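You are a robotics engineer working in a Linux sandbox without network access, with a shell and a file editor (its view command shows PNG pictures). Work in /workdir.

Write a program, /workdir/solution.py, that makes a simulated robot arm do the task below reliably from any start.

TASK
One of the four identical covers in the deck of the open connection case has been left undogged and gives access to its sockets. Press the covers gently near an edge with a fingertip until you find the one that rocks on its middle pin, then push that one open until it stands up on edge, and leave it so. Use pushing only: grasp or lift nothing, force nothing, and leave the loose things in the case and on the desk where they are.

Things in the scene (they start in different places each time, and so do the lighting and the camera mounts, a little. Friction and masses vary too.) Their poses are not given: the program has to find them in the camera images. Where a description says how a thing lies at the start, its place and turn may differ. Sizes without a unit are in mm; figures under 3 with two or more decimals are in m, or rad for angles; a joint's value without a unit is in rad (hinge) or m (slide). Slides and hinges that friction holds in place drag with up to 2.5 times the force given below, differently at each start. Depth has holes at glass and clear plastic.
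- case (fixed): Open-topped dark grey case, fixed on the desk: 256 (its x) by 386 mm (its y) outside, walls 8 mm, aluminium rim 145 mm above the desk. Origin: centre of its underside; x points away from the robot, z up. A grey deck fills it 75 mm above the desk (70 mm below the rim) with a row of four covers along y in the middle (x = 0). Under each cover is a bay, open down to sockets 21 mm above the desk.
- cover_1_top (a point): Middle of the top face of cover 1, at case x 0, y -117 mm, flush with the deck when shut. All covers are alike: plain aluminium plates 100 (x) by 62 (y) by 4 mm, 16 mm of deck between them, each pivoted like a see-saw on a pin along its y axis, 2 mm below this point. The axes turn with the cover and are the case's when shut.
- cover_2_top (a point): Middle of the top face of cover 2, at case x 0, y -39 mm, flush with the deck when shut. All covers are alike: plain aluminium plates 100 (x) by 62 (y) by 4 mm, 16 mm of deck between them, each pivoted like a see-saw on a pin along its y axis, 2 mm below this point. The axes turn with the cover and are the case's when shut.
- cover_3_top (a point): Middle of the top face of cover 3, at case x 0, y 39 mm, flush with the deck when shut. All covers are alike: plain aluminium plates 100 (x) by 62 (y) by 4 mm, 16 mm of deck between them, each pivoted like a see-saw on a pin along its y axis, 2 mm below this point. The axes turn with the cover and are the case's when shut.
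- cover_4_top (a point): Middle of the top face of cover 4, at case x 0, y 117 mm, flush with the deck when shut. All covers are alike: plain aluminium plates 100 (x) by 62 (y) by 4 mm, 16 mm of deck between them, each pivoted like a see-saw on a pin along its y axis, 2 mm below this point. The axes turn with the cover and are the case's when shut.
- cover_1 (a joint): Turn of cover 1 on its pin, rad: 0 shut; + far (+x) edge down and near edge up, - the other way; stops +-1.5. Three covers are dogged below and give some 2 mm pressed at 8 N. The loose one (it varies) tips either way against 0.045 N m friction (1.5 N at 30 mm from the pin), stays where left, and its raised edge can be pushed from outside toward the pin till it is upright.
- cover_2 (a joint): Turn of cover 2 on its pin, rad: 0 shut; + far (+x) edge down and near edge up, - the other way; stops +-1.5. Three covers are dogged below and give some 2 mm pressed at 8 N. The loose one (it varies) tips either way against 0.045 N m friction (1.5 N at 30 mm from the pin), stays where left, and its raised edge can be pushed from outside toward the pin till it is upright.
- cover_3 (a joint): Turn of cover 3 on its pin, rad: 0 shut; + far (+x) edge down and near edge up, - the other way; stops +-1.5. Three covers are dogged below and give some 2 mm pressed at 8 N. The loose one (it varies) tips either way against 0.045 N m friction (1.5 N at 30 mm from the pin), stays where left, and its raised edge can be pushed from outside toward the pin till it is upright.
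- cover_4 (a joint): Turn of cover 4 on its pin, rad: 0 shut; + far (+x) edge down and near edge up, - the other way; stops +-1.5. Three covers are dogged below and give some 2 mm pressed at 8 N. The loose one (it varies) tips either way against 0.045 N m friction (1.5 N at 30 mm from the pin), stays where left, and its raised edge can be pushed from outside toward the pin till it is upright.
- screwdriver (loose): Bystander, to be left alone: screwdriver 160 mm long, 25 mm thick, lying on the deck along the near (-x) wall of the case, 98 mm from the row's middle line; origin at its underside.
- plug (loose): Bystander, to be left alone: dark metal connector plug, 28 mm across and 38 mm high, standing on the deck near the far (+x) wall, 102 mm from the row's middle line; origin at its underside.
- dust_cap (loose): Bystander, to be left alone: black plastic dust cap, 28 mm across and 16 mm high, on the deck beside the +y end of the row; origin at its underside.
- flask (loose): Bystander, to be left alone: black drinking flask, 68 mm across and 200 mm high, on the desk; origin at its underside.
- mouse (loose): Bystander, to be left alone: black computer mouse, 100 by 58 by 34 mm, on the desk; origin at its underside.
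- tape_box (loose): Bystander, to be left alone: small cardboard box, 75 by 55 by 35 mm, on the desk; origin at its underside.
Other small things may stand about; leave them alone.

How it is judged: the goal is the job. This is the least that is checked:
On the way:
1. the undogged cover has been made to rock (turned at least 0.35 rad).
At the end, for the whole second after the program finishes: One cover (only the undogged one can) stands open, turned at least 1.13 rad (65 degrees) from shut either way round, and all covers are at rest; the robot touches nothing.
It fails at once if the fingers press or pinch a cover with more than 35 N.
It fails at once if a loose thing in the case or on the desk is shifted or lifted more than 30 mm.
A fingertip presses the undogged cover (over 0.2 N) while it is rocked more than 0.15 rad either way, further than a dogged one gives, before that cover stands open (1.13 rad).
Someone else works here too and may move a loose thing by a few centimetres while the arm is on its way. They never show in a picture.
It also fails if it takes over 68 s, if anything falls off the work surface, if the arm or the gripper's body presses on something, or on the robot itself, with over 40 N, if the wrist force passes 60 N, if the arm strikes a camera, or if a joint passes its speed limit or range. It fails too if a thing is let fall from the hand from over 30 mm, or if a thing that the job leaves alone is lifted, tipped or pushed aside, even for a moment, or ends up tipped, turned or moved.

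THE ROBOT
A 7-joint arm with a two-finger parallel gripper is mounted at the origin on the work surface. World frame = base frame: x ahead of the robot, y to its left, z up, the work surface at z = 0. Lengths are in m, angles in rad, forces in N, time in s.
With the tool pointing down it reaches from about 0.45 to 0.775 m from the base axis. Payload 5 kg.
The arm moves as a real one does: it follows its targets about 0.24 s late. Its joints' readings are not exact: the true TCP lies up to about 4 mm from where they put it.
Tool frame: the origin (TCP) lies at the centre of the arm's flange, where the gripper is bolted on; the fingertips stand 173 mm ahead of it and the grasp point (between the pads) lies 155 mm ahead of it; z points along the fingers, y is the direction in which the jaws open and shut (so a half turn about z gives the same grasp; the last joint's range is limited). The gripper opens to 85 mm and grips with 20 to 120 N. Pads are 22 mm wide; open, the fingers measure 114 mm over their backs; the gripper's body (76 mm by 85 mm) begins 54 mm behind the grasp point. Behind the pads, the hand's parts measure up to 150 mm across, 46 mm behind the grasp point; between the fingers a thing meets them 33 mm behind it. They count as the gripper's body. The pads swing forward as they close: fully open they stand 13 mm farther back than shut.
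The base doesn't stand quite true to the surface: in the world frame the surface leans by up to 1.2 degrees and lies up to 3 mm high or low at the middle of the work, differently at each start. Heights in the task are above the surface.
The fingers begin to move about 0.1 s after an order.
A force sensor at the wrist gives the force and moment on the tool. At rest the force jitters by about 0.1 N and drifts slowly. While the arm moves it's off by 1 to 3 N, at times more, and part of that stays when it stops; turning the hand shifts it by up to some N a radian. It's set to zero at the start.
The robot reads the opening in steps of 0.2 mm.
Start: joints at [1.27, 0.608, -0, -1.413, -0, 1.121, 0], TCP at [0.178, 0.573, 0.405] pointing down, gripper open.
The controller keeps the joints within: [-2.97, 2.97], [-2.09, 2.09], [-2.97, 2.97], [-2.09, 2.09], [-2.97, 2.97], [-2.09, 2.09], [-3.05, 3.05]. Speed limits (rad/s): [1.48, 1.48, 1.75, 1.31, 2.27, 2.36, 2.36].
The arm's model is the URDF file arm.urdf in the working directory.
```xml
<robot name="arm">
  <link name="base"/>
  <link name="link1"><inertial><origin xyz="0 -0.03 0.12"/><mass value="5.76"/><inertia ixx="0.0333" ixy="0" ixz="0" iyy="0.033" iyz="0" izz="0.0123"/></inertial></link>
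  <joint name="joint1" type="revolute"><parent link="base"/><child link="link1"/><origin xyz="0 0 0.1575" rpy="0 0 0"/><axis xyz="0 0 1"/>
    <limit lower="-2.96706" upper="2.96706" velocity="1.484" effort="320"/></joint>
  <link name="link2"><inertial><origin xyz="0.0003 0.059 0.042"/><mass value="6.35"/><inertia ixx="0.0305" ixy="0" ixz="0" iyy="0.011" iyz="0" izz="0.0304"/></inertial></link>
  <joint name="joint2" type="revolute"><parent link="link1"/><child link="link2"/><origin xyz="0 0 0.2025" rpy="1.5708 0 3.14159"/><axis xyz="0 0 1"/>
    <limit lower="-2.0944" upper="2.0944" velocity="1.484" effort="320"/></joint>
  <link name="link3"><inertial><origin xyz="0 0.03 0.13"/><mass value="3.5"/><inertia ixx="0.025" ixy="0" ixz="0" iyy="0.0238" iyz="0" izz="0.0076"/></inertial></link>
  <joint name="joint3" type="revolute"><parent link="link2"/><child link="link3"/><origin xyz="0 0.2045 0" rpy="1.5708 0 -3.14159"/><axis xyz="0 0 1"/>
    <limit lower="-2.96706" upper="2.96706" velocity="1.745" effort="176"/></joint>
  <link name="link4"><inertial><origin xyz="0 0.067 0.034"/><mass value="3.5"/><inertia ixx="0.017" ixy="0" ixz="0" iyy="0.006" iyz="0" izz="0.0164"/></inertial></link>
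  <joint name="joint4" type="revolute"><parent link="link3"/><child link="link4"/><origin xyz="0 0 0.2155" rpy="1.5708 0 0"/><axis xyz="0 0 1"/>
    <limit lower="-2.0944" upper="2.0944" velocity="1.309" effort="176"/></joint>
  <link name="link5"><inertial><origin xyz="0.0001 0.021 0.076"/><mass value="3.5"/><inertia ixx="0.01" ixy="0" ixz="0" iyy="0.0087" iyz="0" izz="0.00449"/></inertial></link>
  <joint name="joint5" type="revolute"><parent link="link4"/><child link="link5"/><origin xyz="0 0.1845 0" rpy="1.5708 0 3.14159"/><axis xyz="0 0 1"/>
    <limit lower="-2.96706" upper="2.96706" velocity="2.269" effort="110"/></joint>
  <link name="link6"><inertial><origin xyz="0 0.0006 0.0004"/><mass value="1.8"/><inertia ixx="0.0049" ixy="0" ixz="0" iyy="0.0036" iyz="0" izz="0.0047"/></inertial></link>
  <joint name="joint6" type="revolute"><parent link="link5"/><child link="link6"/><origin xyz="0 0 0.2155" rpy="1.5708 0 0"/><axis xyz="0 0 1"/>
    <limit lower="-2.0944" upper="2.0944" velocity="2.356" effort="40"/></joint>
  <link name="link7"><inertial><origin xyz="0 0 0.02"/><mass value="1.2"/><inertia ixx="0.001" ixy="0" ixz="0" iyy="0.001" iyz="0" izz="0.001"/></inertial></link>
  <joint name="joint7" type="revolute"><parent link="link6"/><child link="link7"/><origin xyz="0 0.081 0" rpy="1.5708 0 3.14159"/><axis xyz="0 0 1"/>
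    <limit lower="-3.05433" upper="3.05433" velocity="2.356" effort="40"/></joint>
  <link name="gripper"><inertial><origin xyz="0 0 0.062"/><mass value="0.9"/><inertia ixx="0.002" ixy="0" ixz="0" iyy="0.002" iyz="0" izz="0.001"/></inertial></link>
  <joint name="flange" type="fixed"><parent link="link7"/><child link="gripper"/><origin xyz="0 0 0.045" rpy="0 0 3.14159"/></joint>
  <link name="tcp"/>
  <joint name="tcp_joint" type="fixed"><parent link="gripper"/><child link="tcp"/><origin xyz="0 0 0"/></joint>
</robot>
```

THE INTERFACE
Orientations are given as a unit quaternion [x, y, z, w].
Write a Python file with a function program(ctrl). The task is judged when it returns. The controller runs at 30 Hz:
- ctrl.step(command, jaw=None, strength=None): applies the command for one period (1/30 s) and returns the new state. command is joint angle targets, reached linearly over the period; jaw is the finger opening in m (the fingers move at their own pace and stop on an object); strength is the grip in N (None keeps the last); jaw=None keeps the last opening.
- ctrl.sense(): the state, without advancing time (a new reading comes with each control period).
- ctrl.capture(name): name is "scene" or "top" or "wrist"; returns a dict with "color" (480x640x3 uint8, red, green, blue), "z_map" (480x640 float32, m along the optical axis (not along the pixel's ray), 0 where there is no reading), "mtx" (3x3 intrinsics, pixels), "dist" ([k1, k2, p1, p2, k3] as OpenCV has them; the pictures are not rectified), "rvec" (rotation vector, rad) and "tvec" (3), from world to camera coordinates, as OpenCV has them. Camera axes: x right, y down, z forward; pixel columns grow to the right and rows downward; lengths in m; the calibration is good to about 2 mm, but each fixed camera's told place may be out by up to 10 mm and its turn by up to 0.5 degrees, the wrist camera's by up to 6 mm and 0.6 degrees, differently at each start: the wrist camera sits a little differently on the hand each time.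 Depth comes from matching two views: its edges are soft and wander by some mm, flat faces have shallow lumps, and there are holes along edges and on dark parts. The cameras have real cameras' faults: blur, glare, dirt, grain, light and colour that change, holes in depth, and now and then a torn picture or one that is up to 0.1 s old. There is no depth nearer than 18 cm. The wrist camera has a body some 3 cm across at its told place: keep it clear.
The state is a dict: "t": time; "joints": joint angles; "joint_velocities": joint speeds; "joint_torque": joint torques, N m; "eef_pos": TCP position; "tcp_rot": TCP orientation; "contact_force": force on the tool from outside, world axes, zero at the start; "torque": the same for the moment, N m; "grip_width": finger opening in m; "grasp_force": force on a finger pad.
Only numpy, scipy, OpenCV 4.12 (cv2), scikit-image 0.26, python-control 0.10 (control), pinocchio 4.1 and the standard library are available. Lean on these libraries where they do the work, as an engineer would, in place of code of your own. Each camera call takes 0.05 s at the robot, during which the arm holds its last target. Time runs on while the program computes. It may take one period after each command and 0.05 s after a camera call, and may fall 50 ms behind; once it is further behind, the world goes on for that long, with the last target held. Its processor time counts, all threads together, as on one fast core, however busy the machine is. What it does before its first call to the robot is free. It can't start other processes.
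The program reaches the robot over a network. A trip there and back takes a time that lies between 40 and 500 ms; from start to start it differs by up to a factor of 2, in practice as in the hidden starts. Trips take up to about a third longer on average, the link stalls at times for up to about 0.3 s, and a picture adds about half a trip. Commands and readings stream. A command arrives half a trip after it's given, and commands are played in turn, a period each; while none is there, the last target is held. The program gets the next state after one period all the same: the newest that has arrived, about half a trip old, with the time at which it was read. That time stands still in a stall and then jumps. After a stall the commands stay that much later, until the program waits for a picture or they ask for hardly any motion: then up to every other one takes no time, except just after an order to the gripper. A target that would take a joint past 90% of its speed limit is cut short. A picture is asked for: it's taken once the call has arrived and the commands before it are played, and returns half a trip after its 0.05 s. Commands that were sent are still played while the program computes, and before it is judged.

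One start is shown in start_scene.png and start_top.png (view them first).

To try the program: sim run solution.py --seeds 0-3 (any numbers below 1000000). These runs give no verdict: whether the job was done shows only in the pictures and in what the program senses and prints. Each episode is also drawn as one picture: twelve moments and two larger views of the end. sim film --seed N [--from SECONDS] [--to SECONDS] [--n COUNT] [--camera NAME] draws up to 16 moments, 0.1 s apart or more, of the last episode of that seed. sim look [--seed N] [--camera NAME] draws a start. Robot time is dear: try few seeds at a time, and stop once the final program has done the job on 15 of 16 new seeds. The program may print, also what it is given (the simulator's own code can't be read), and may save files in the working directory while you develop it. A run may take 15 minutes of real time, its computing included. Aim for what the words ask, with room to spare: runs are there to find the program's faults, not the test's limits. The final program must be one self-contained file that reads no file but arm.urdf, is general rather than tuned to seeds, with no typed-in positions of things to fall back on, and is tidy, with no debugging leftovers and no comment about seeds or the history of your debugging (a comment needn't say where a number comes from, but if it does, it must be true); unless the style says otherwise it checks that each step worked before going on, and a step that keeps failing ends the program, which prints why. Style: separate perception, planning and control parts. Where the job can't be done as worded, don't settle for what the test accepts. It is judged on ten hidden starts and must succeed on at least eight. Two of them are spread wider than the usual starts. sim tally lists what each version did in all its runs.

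View /workdir/start_scene.png

View /workdir/start_top.png

```bash
cd /workdir; ls -la; sim --help; sim run --help; sim look --help; sim film --help; nproc; python -V
```

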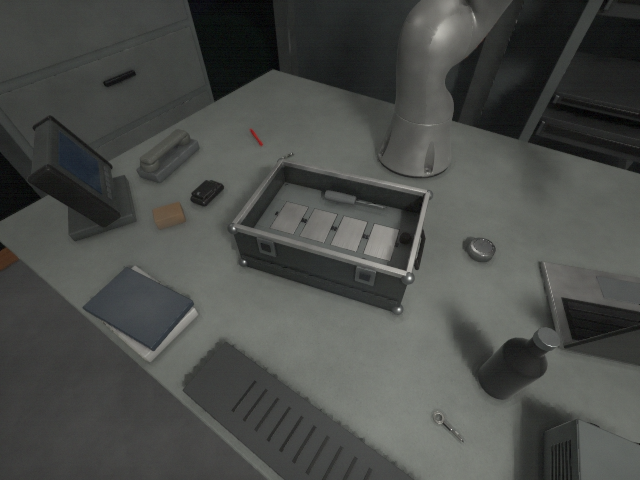

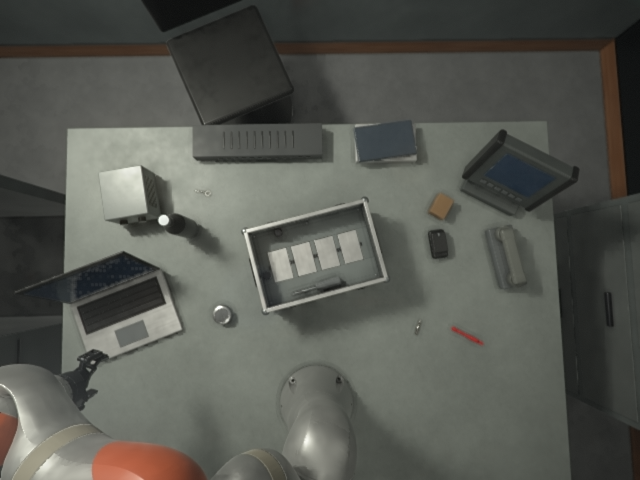

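```text
total 688
drwxr-xr-x  3 agent agent   4096 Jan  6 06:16 .
drwxr-xr-x 23 root  root    4096 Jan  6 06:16 ..
-rw-r--r--  1 agent agent   3288 Jan  1  1970 arm.urdf
drwxr-xr-x  2 agent agent   4096 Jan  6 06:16 pics
-rw-r--r--  1 agent agent 389268 Jan  1  1970 start_scene.png
-rw-r--r--  1 agent agent 293001 Jan  1  1970 start_top.png
usage: sim [-h] {run,look,film,tally} ...

positional arguments:
  {run,look,film,tally}

options:
  -h, --help            show this help message and exit
usage: sim run [-h] [--seeds SEEDS] [--film] program

positional arguments:
  program

options:
  -h, --help     show this help message and exit
  --seeds SEEDS
  --film
usage: sim look [-h] [--seed SEED] [--camera CAMERA]

options:
  -h, --help       show this help message and exit
  --seed SEED
  --camera CAMERA
usage: sim film [-h] [--seed SEED] [--from START] [--to STOP] [--n N]
                [--camera CAMERA]

options:
  -h, --help       show this help message and exit
  --seed SEED
  --from START
  --to STOP
  --n N
  --camera CAMERA
4
Python 3.13.15
```

```bash
cd /workdir; for s in 1 2 3 4 5 6; do sim look --seed $s --camera top; done; sim look --seed 1 --camera wrist; ls pics; sim tally
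```

```text
picture: /workdir/pics/look_1.png
picture: /workdir/pics/look_2.png
picture: /workdir/pics/look_3.png
picture: /workdir/pics/look_4.png
picture: /workdir/pics/look_5.png
picture: /workdir/pics/look_6.png
picture: /workdir/pics/look_7.png
look_1.png
look_2.png
look_3.png
look_4.png
look_5.png
look_6.png
look_7.png
no runs yet
```

```bash
cd /workdir; python -c "
import cv2,numpy as np
im=[cv2.imread(f'pics/look_{i}.png') for i in range(1,7)]
print(im[0].shape)
cv2.imwrite('m.png',np.vstack([np.hstack(im[:3]),np.hstack(im[3:])]))"
```

View /workdir/m.png

View /workdir/pics/look_7.png

```text
(480, 640, 3)
```

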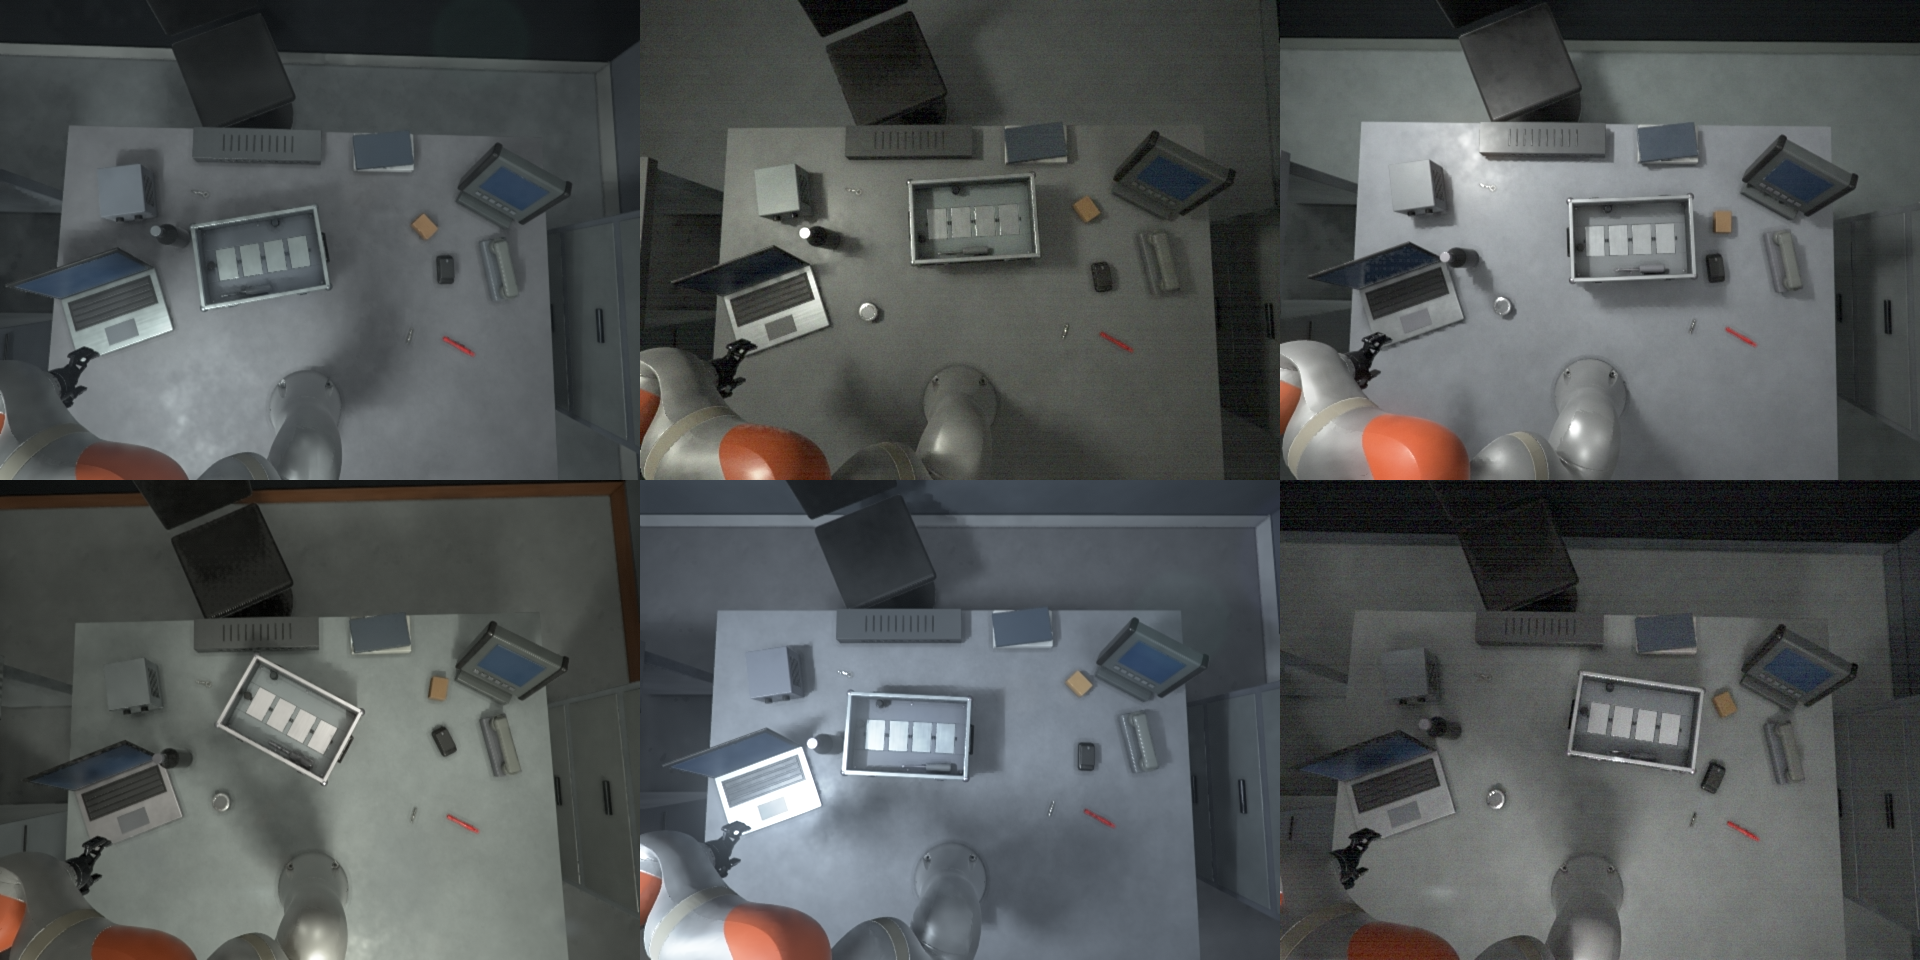

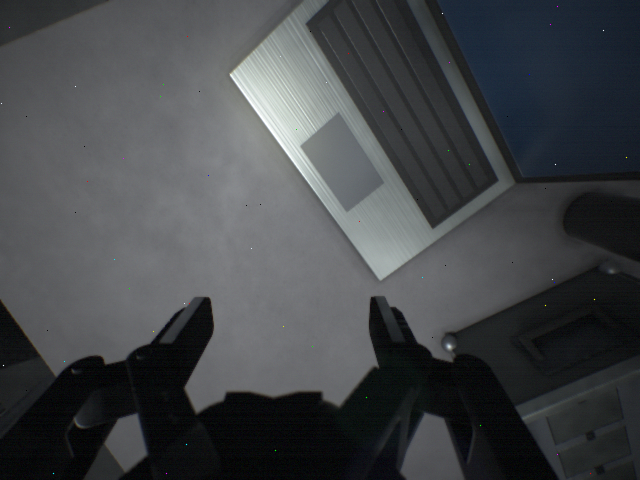

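```bash
cd /workdir; mkdir -p data; cat > grab.py <<'E'
import pickle, time, numpy as np
def program(ctrl):
    s=ctrl.sense(); out={'s':s}
    print(s)
    for n in ('top','scene','wrist'):
        out[n]=ctrl.capture(n); print(n,ctrl.sense()['t'])
    out['top2']=ctrl.capture('top')
    pickle.dump(out,open('data/g_%d.pkl'%(time.time()*1000),'wb'))
E
sim run grab.py --seeds 1-4; ls data
```

```text
seed 1: ran (2.88 s)
  peaks (forces smoothed over 0.04 s; joint_speed as a share of its limit): {'wrist_N': 0.03, 'joint_speed': 0.0}
  printed:
    {'t': 0.0, 'joints': array([ 1.27000374e+00,  6.07810015e-01,  4.04946290e-06, -1.41321431e+00,
            6.22131203e-06,  1.12061122e+00, -9.18591163e-06]), 'joint_velocities': array([-1.53187026e-03, -8.14689706e-05,  2.01643478e-03,  1.31479808e-03,
            7.81924439e-04,  7.41836632e-04,  1.07036885e-03]), 'joint_torque': array([-9.71750491e-01, -5.77504689e+01, -8.95961169e-01,  2.40299685e+01,
           -6.45346542e-01,  2.02588023e-02,  5.66240284e-02]), 'eef_pos': array([0.17775904, 0.57304629, 0.40470993]), 'tcp_rot': array([ 8.05067679e-01,  5.93182967e-01, -1.96151765e-05,  9.53740114e-06]), 'contact_force': array([0., 0., 0.]), 'torque': array([ 0.00209438, -0.00479185,  0.00141772]), 'grasp_force': 0.0, 'grip_width': 0.08547}
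    top 0.275
    scene 0.6667
    wrist 1.05
seed 2: ran (2.97 s)
  peaks (forces smoothed over 0.04 s; joint_speed as a share of its limit): {'wrist_N': 0.03, 'joint_speed': 0.0}
  printed:
    {'t': 0.0, 'joints': array([ 1.27003275e+00,  6.07810790e-01,  1.79009593e-05, -1.41319483e+00,
           -1.74444803e-05,  1.12062859e+00,  5.39711786e-06]), 'joint_velocities': array([ 0.00107806,  0.00045877,  0.00116352, -0.00157277,  0.00082775,
            0.00070425,  0.00013928]), 'joint_torque': array([-1.26973000e-01, -5.85210895e+01, -5.95127088e-01,  2.36655881e+01,
           -6.40478537e-01,  5.65399337e-02, -1.00591200e-02]), 'eef_pos': array([0.1777399 , 0.5730561 , 0.40471648]), 'tcp_rot': array([ 8.05056973e-01,  5.93197496e-01, -1.50977753e-05,  1.45304382e-05]), 'contact_force': array([0., 0., 0.]), 'torque': array([ 0.00052746,  0.00275181, -0.00149874]), 'grasp_force': 0.0, 'grip_width': 0.08547}
    top 0.275
    scene 0.675
    wrist 1.0917
seed 3: ran (2.85 s)
  peaks (forces smoothed over 0.04 s; joint_speed as a share of its limit): {'wrist_N': 0.03, 'joint_speed': 0.0}
  printed:
    {'t': 0.0, 'joints': array([ 1.27001185e+00,  6.07806840e-01, -3.55155096e-06, -1.41319735e+00,
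            3.50763525e-05,  1.12059975e+00,  1.21412771e-05]), 'joint_velocities': array([ 2.57652130e-04,  9.67528163e-04, -4.47629421e-04, -1.03185401e-03,
           -2.22273449e-04, -3.15060283e-04, -3.02163307e-05]), 'joint_torque': array([  0.98275242, -58.38725854,  -0.05928319,  23.64587514,
            -0.59808432,   0.08511553,   0.06965212]), 'eef_pos': array([0.17775655, 0.57305376, 0.40471795]), 'tcp_rot': array([ 8.05077174e-01,  5.93170080e-01, -1.33078406e-05, -8.54904776e-06]), 'contact_force': array([0., 0., 0.]), 'torque': array([-0.0013939 , -0.00193778, -0.0029632 ]), 'grasp_force': 0.0, 'grip_width': 0.08547}
    top 0.2833
    scene 0.65
    wrist 0.9917
seed 4: ran (2.73 s)
  peaks (forces smoothed over 0.04 s; joint_speed as a share of its limit): {'wrist_N': 0.04, 'joint_speed': 0.0}
  printed:
    {'t': 0.0, 'joints': array([ 1.27000873e+00,  6.07810825e-01,  1.18766904e-05, -1.41318009e+00,
            1.04517621e-05,  1.12059833e+00, -3.46305665e-05]), 'joint_velocities': array([-4.23179914e-04, -6.01503065e-04, -9.45293265e-04,  4.98367987e-04,
            6.03849622e-04, -5.27943142e-04,  8.96711662e-05]), 'joint_torque': array([-6.47636958e-01, -5.78319846e+01, -8.29879546e-01,  2.39814354e+01,
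           -7.00338854e-01,  8.02005435e-02, -2.51565867e-02]), 'eef_pos': array([0.17775577, 0.5730598 , 0.40472177]), 'tcp_rot': array([ 8.05057294e-01,  5.93197061e-01, -3.42928124e-06, -7.53003493e-06]), 'contact_force': array([0., 0., 0.]), 'torque': array([ 0.00550389, -0.00395313,  0.00591055]), 'grasp_force': 0.0, 'grip_width': 0.08547}
    top 0.2667
    scene 0.6833
    wrist 1.0
4 run
g_1799216313347.pkl
g_1799216313576.pkl
g_1799216313731.pkl
g_1799216313873.pkl
```

```bash
cd /workdir; cat > v.py <<'E'
import pickle,glob,cv2,numpy as np
from scipy.spatial.transform import Rotation as R
np.set_printoptions(precision=4,suppress=True)
rows=[]
for f in sorted(glob.glob('data/g_*')):
    d=pickle.load(open(f,'rb')); s=d['s']
    row=[]
    for n in('top','scene','wrist'):
        c=d[n]; Rc=cv2.Rodrigues(np.array(c['rvec']))[0]; p=-Rc.T@np.ravel(c['tvec'])
        print(n,p,c['mtx'][[0,1,0,1],[0,1,2,2]],c['dist'])
        if n=='wrist':
            Rt=R.from_quat(s['tcp_rot']).as_matrix(); print(Rt.T@(p-s['eef_pos'])); print(Rt.T@Rc.T);print(Rt)
        u,v=np.meshgrid(np.arange(640),np.arange(480))
        xy=cv2.undistortPoints(np.stack([u,v],-1).reshape(-1,1,2).astype(float),c['mtx'],np.array(c['dist'])).reshape(480,640,2)
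        P=(np.dstack([xy,np.ones((480,640))])*c['z_map'][...,None])@Rc+p
        im=cv2.applyColorMap(np.clip((P[...,2]+.02)/.25*255,0,255).astype('u1'),cv2.COLORMAP_TURBO); im[c['z_map']==0]=0
        row.append(im)
    rows.append(np.hstack(row))
cv2.imwrite('m.png',np.vstack(rows[:2]+rows[3:]))
E
python v.py
```

View /workdir/m.png

```text
top [ 0.4498 -0.0299  1.23  ] [349.56   349.56   319.6867 246.6867] [0. 0. 0. 0. 0.]
scene [0.9843 0.2559 0.6516] [329.5111 329.5111 319.5    239.5   ] [-0.0091  0.0116  0.      0.      0.    ]
wrist [0.2106 0.6459 0.3743] [270.76 289.4  315.3  236.5 ] [0. 0. 0. 0. 0.]
[0.0793 0.0098 0.0305]
[[ 0.0009 -0.9501 -0.3121]
 [ 1.      0.0008  0.0002]
 [ 0.0001 -0.3121  0.9501]]
[[ 0.2962  0.9551 -0.    ]
 [ 0.9551 -0.2962  0.    ]
 [ 0.     -0.     -1.    ]]
top [ 0.423  -0.0454  1.2375] [349.56   349.56   319.6867 246.6867] [0. 0. 0. 0. 0.]
scene [0.9404 0.2604 0.6649] [329.5111 329.5111 319.5    239.5   ] [-0.0091  0.0116  0.      0.      0.    ]
wrist [0.2106 0.6459 0.3743] [270.76 289.4  315.3  236.5 ] [0. 0. 0. 0. 0.]
[0.0793 0.0098 0.0305]
[[ 0.0009 -0.9501 -0.3121]
 [ 1.      0.0009  0.0003]
 [ 0.     -0.3121  0.9501]]
[[ 0.2963  0.9551 -0.    ]
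 [ 0.9551 -0.2963 -0.    ]
 [-0.     -0.     -1.    ]]
top [ 0.4149 -0.0518  1.2084] [349.56   349.56   319.6867 246.6867] [0. 0. 0. 0. 0.]
scene [0.9329 0.2544 0.6609] [329.5111 329.5111 319.5    239.5   ] [-0.0091  0.0116  0.      0.      0.    ]
wrist [0.2106 0.6459 0.3743] [270.76 289.4  315.3  236.5 ] [0. 0. 0. 0. 0.]
[0.0793 0.0098 0.0305]
[[ 0.0009 -0.9501 -0.312 ]
 [ 1.      0.0009  0.0002]
 [ 0.0001 -0.312   0.9501]]
[[ 0.2962  0.9551 -0.    ]
 [ 0.9551 -0.2962 -0.    ]
 [-0.      0.     -1.    ]]
top [ 0.4378 -0.0031  1.2054] [349.56   349.56   319.6867 246.6867] [0. 0. 0. 0. 0.]
scene [0.9608 0.2567 0.6547] [329.5111 329.5111 319.5    239.5   ] [-0.0091  0.0116  0.      0.      0.    ]
wrist [0.2106 0.6459 0.3743] [270.76 289.4  315.3  236.5 ] [0. 0. 0. 0. 0.]
[0.0793 0.0098 0.0304]
[[ 0.0009 -0.9501 -0.312 ]
 [ 1.      0.0009  0.0002]
 [ 0.0001 -0.312   0.9501]]
[[ 0.2963  0.9551 -0.    ]
 [ 0.9551 -0.2963 -0.    ]
 [-0.     -0.     -1.    ]]
```

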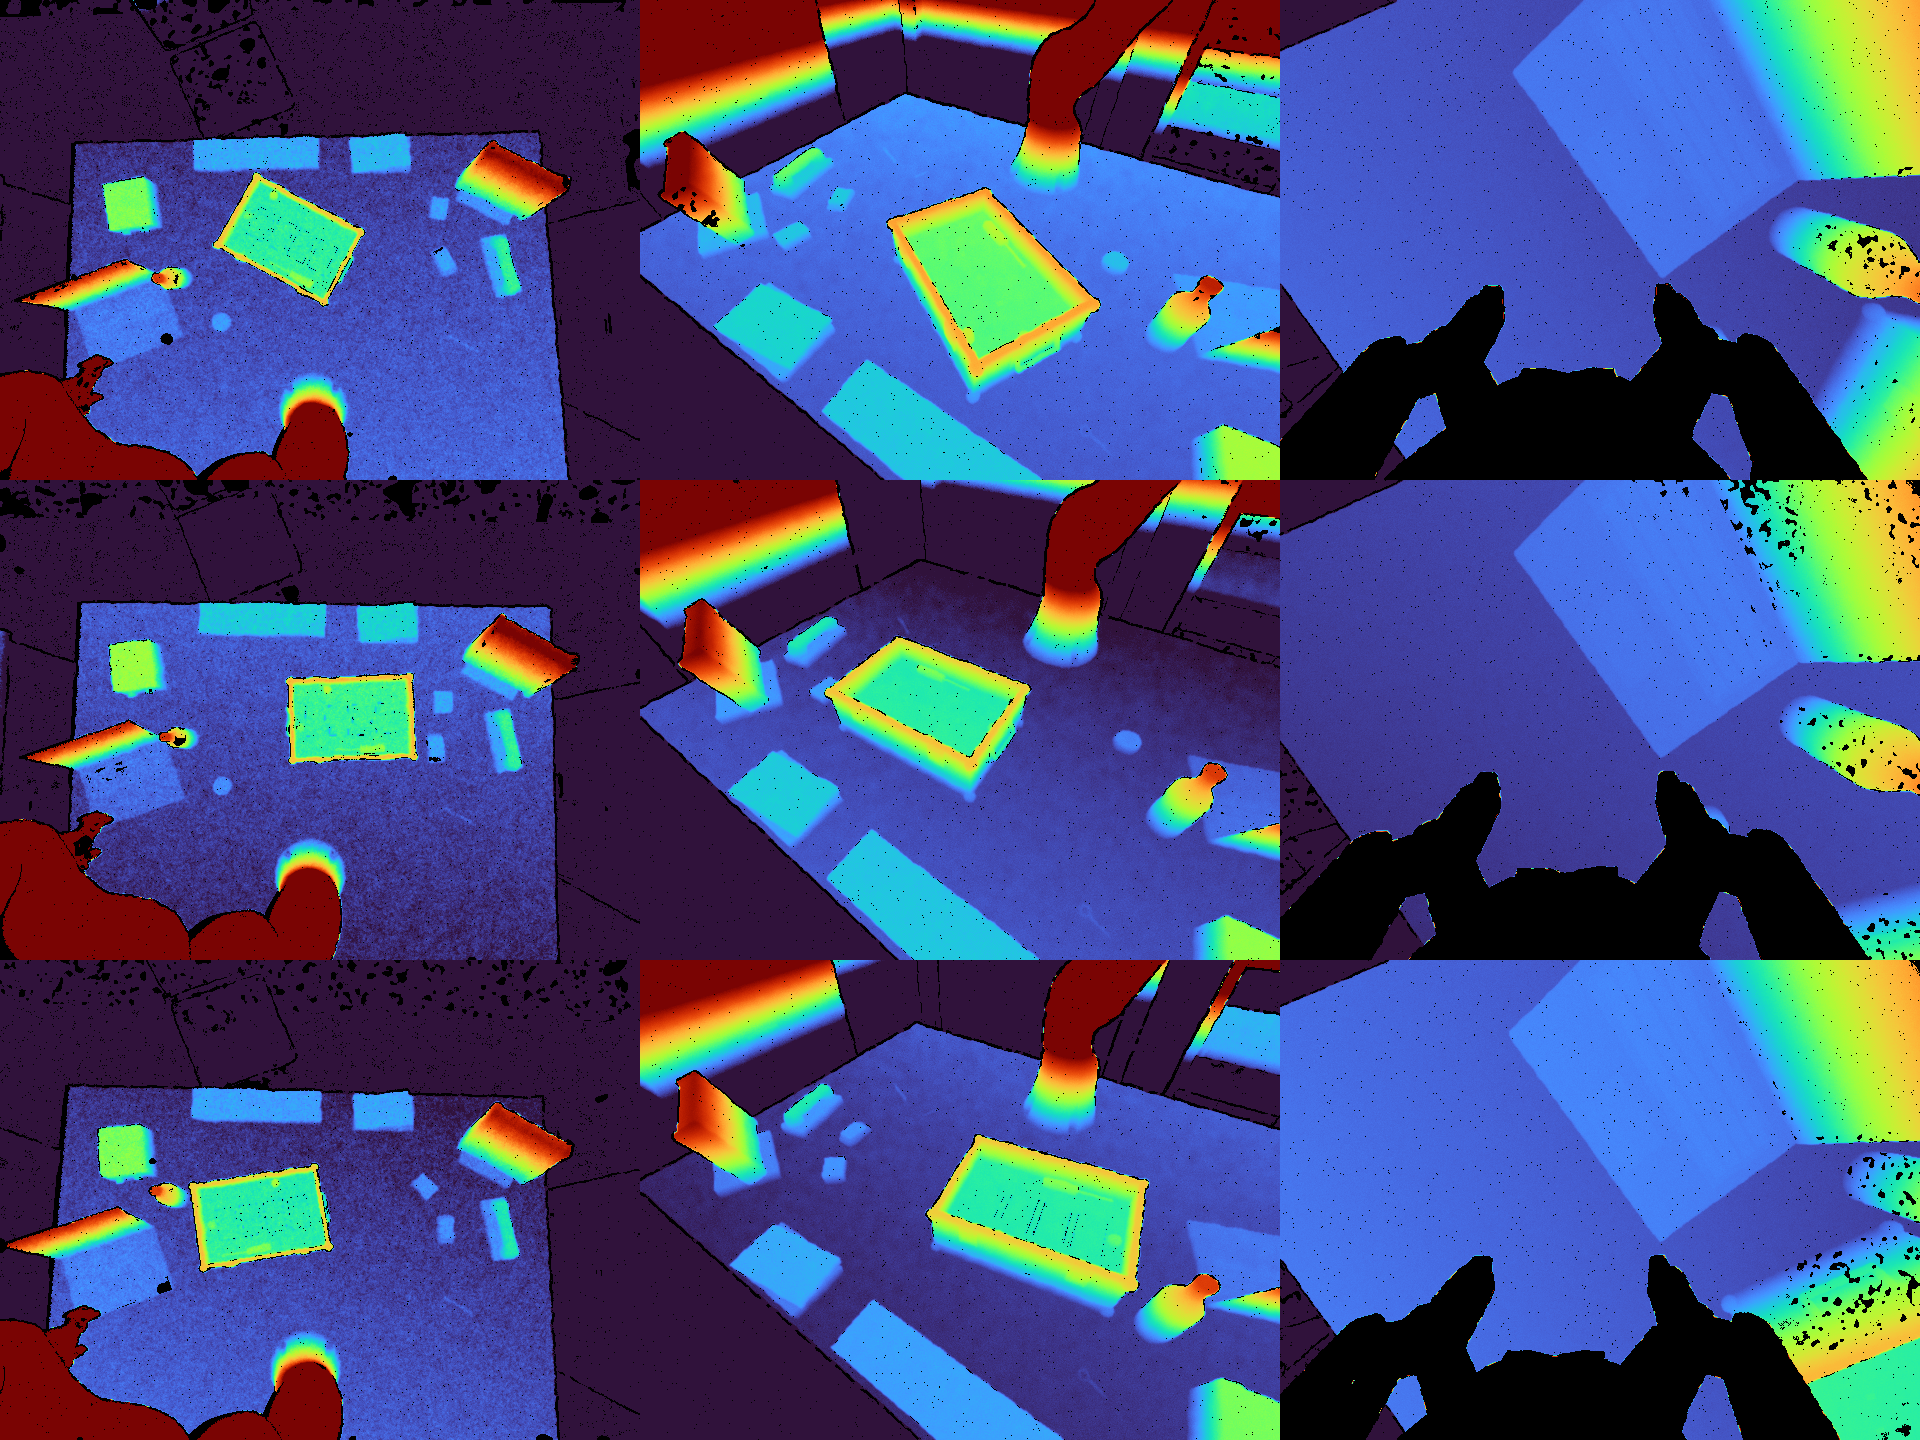

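```bash
cd /workdir; cat > base.py <<'E'
import cv2, numpy as np, pinocchio as pin
from scipy.spatial.transform import Rotation
PERIOD=1/30; TIP=0.173
class View:
    def __init__(s,shot):
        s.gray=cv2.cvtColor(shot['color'],cv2.COLOR_RGB2GRAY).astype(np.float32)
        s.depth=shot['z_map']; s.mtx=np.asarray(shot['mtx'],float); s.dist=np.asarray(shot['dist'],float)
        s.rvec=np.ravel(shot['rvec']).astype(float); s.tvec=np.ravel(shot['tvec']).astype(float)
        s.rot=cv2.Rodrigues(s.rvec)[0]; s.eye=-s.rot.T@s.tvec
    def cloud(s,stride=1):
        v,u=np.nonzero(s.depth[::stride,::stride]>0); u=u*stride; v=v*stride
        xy=cv2.undistortPoints(np.column_stack([u,v]).astype(np.float32)[:,None],s.mtx,s.dist)[:,0]
        return (np.column_stack([xy,np.ones(len(xy))])*s.depth[v,u,None])@s.rot+s.eye
def fit_plane(p,bands):
    A=np.column_stack([p[:,:2],np.ones(len(p))]); c=np.array([0,0,np.median(p[:,2])])
    for b in bands:
        k=np.abs(p[:,2]-A@c)<b; c=np.linalg.lstsq(A[k],p[k,2],rcond=None)[0]
    return c
def find_case(view):
    p=view.cloud(); p=p[(p[:,0]>0.15)&(p[:,0]<0.95)&(np.abs(p[:,1])<0.6)]
    desk=fit_plane(p[np.abs(p[:,2])<0.035][::7],(0.02,0.01,0.006))
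    h=p[:,2]-p[:,:2]@desk[:2]-desk[2]
    cell=0.005; ij=((p[:,:2]-(0.15,-0.6))/cell).astype(int)
    def layer(z,tol):
        g=np.zeros((160,240),np.float32); k=np.abs(h-z)<tol; g[ij[k,0],ij[k,1]]=1; return g
    deck,rim=layer(.075,.015),layer(.145,.02)
    gx,gy=np.mgrid[-48:49,-48:49]*cell
    best=(-1,)
    for yaw in np.radians(np.arange(-90,90,3.)):
        x=np.abs(gx*np.cos(yaw)+gy*np.sin(yaw)); y=np.abs(-gx*np.sin(yaw)+gy*np.cos(yaw))
        d=np.maximum(x-.128,y-.193)
        a=(d<-.02).astype(np.float32); b=(np.abs(d+.004)<.006).astype(np.float32)
        sc=cv2.filter2D(deck,-1,a/a.sum(),borderType=cv2.BORDER_CONSTANT)*cv2.filter2D(rim,-1,b/b.sum(),borderType=cv2.BORDER_CONSTANT)
        i,j=np.unravel_index(sc.argmax(),sc.shape)
        if sc[i,j]>best[0]: best=(sc[i,j],0.15+(i+.5)*cell,-.6+(j+.5)*cell,yaw)
    return best,desk
class Kin:
    def __init__(s):
        s.m=pin.buildModelFromUrdf('arm.urdf'); s.d=s.m.createData(); s.f=s.m.getFrameId('tcp')
    def fk(s,q):
        pin.framesForwardKinematics(s.m,s.d,np.asarray(q,float)); M=s.d.oMf[s.f]
        return M.translation+TIP*M.rotation[:,2],M.rotation.copy()
    def ik(s,tip,R,q):
        q=np.array(q,float); goal=tip-TIP*R[:,2]; free=[0,1,3,4,5,6]
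        for _ in range(60):
            J=pin.computeFrameJacobian(s.m,s.d,q,s.f,pin.LOCAL_WORLD_ALIGNED)[:,free]
            M=pin.updateFramePlacement(s.m,s.d,s.f)
            e=np.r_[goal-M.translation,pin.log3(R@M.rotation.T)]
            if np.abs(e).max()<1e-6: break
            dq=np.linalg.solve(J.T@J+1e-6*np.eye(6),J.T@e); q[free]+=dq*min(1,.4/np.abs(dq).max())
        return q
def hand(yaw,lean=0):
    return Rotation.from_euler('ZYX',[yaw,lean,np.pi]).as_matrix()
E
cat > v.py <<'E'
import pickle,glob,time
from base import *
np.set_printoptions(precision=4,suppress=True)
for f in sorted(glob.glob('data/g_*')):
    d=pickle.load(open(f,'rb')); t=time.process_time(); v=View(d['top']); print(find_case(v),time.process_time()-t)
    p=v.cloud(); k=(p[:,0]>.3)&(p[:,1]>.3)&(p[:,1]<.9)&(p[:,2]>.18); q=p[k]; print(np.percentile(q[:,2],[50,90,99,100]),q.min(0),q.max(0))
K=Kin(); q0=d['s']['joints']; print(K.fk(q0))
for r in (.40,.42,.45,.5,.7,.78):
  for z in (.06,.09,.23,.33): print(r,z,K.ik(np.array([r,0,z]),hand(0),np.r_[0,q0[1:]]))
E
python v.py
```

```text
((np.float32(0.8589757), np.float64(0.5625), np.float64(0.0625), np.float64(-0.5235987755982988)), array([-0.0146, -0.0012,  0.0056])) 1.077377194
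[0.1966 0.2088 0.2137 0.2179] [0.3909 0.4329 0.18  ] [0.5074 0.8332 0.2179]
((np.float32(0.8103183), np.float64(0.5275), np.float64(-0.13249999999999995), np.float64(0.05235987755982989)), array([ 0.0165, -0.0007, -0.0088])) 1.1035160799999995
[0.1991 0.21   0.2141 0.2173] [0.3823 0.412  0.18  ] [0.5035 0.8276 0.2173]
((np.float32(0.81882435), np.float64(0.6025), np.float64(-0.04249999999999998), np.float64(0.05235987755982989)), array([0.004 , 0.0161, 0.0052])) 1.2008884470000005
[0.2108 0.2273 0.2329 0.2371] [0.3881 0.434  0.18  ] [0.5664 0.8332 0.2371]
((np.float32(0.79330206), np.float64(0.48750000000000004), np.float64(0.15250000000000008), np.float64(0.15707963267948966)), array([-0.0185,  0.006 ,  0.0033])) 1.0860404199999998
[0.1988 0.2111 0.2155 0.219 ] [0.3836 0.4366 0.18  ] [0.569  0.8452 0.219 ]
(array([0.1778, 0.573 , 0.2317]), array([[ 0.2963,  0.9551, -0.    ],
       [ 0.9551, -0.2963, -0.    ],
       [-0.    , -0.    , -1.    ]]))
0.4 0.06 [-0.      0.5552  0.     -2.1235 -0.      0.4629  0.    ]
0.4 0.09 [-0.      0.4817  0.     -2.1206 -0.      0.5394  0.    ]
0.4 0.23 [-0.      0.1969  0.     -2.0264 -0.      0.9183  0.    ]
0.4 0.33 [-0.      0.0695  0.     -1.8856 -0.      1.1864  0.    ]
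0.42 0.06 [-0.      0.5805  0.     -2.0671 -0.      0.4939  0.    ]
0.42 0.09 [-0.      0.5105  0.     -2.0643 -0.      0.5668  0.    ]
0.42 0.23 [-0.      0.2387  0.     -1.9727 -0.      0.9301  0.    ]
0.42 0.33 [-0.      0.1156  0.     -1.8347 -0.      1.1913  0.    ]
0.45 0.06 [-0.      0.6198  0.     -1.9807 -0.      0.5411  0.    ]
0.45 0.09 [-0.      0.5545  0.     -1.978  -0.      0.6091  0.    ]
0.45 0.23 [-0.      0.3004  0.     -1.8897 -0.      0.9515  0.    ]
0.45 0.33 [-0.      0.1839  0.     -1.755  -0.      1.2027  0.    ]
0.5 0.06 [-0.      0.6891  0.     -1.8309 -0.      0.6217  0.    ]
0.5 0.09 [-0.      0.6304  0.     -1.8283 -0.      0.683   0.    ]
0.5 0.23 [-0.      0.402   0.     -1.7438 -0.      0.9958  0.    ]
0.5 0.33 [-0.      0.2963  0.     -1.6126 -0.      1.2327  0.    ]
0.7 0.06 [ 0.      1.0391  0.     -1.096  -0.      1.0065  0.    ]
0.7 0.09 [ 0.      0.9976  0.     -1.0932 -0.      1.0508  0.    ]
0.7 0.23 [ 0.      0.8483  0.     -0.9978 -0.      1.2955  0.    ]
0.7 0.33 [ 0.      0.7981  0.     -0.8332 -0.      1.5103  0.    ]
0.78 0.06 [ 0.      1.2663  0.     -0.6274 -0.      1.2479  0.    ]
0.78 0.09 [ 0.      1.2299  0.     -0.6232 -0.      1.2885  0.    ]
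0.78 0.23 [ 0.      1.1315  0.     -0.4634  0.      1.5467  0.    ]
0.78 0.33 [0.     1.3098 0.     0.1458 0.     1.9776 0.    ]
```

```bash
cd /workdir; (cat base.py; cat <<'E'
import pickle,time
def program(ctrl):
    K=Kin(); log=[]; out={}
    q=np.array(ctrl.sense()['joints'])
    (sc,x,y,yaw),desk=find_case(View(ctrl.capture('top')))
    out['coarse']=(x,y,yaw,desk)
    def step(qq):
        s=ctrl.step(qq,jaw=0.0,strength=20); log.append((qq,s))
    def mj(q1,T):
        nonlocal q
        n=int(T*30)
        for i in range(1,n+1):
            u=i/n; step(q+(q1-q)*u**3*(10-15*u+6*u*u))
        q=q1
    def hold(T): mj(q,T)
    p,R=K.fk(q); mj(K.ik(p+[0,0,.08],R,q),.8)
    qb=K.ik(np.array([x,y,.25]),hand(yaw),np.r_[0,q[1:]])
    qa=qb.copy(); qa[6]-=np.sign(qb[6])*2.9
    qh=K.ik(np.array([x,y,.31]),K.fk(qa)[1],qa)
    mj(qh,2.8); mj(qa,.7); hold(.6); out['a']=ctrl.capture('wrist'); out['sa']=ctrl.sense()
    mj(qb,2.8); hold(.6); out['b']=ctrl.capture('wrist'); out['sb']=ctrl.sense();out['scene']=ctrl.capture('scene')
    for i in range(1,61): step(K.ik(np.array([x,y,.25-.005*i/30]),hand(yaw),q))
    q=log[-1][0]; hold(1)
    out['log']=log
    pickle.dump(out,open('data/h_%.3f_%.3f.pkl'%(x,y),'wb'))
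E
) > grab2.py; sim run grab2.py --seeds 1,2,6 || sim run grab2.py --seeds 4-6; ls data pics
```

```text
seed 1: ran (14.54 s, 0.15 s of it while the program computed)
  peaks (forces smoothed over 0.04 s; joint_speed as a share of its limit): {'wrist_N': 1.0, 'joint_speed': 0.8}
seed 2: ran (14.56 s, 0.12 s of it while the program computed)
  peaks (forces smoothed over 0.04 s; joint_speed as a share of its limit): {'wrist_N': 1.21, 'joint_speed': 0.8}
seed 6: ran (14.07 s, 0.12 s of it while the program computed)
  peaks (forces smoothed over 0.04 s; joint_speed as a share of its limit): {'wrist_N': 1.37, 'joint_speed': 0.8}
seed 1 drawn, picture: /workdir/pics/film_7_1.png
seed 2 drawn, picture: /workdir/pics/film_7_2.png
seed 6 drawn, picture: /workdir/pics/film_7_6.png
3 run
data:
g_1799216313347.pkl
g_1799216313576.pkl
g_1799216313731.pkl
g_1799216313873.pkl
h_0.488_0.153.pkl
h_0.552_-0.147.pkl
h_0.603_-0.042.pkl

pics:
film_7_1.png
film_7_2.png
film_7_6.png
look_1.png
look_2.png
look_3.png
look_4.png
look_5.png
look_6.png
look_7.png
```

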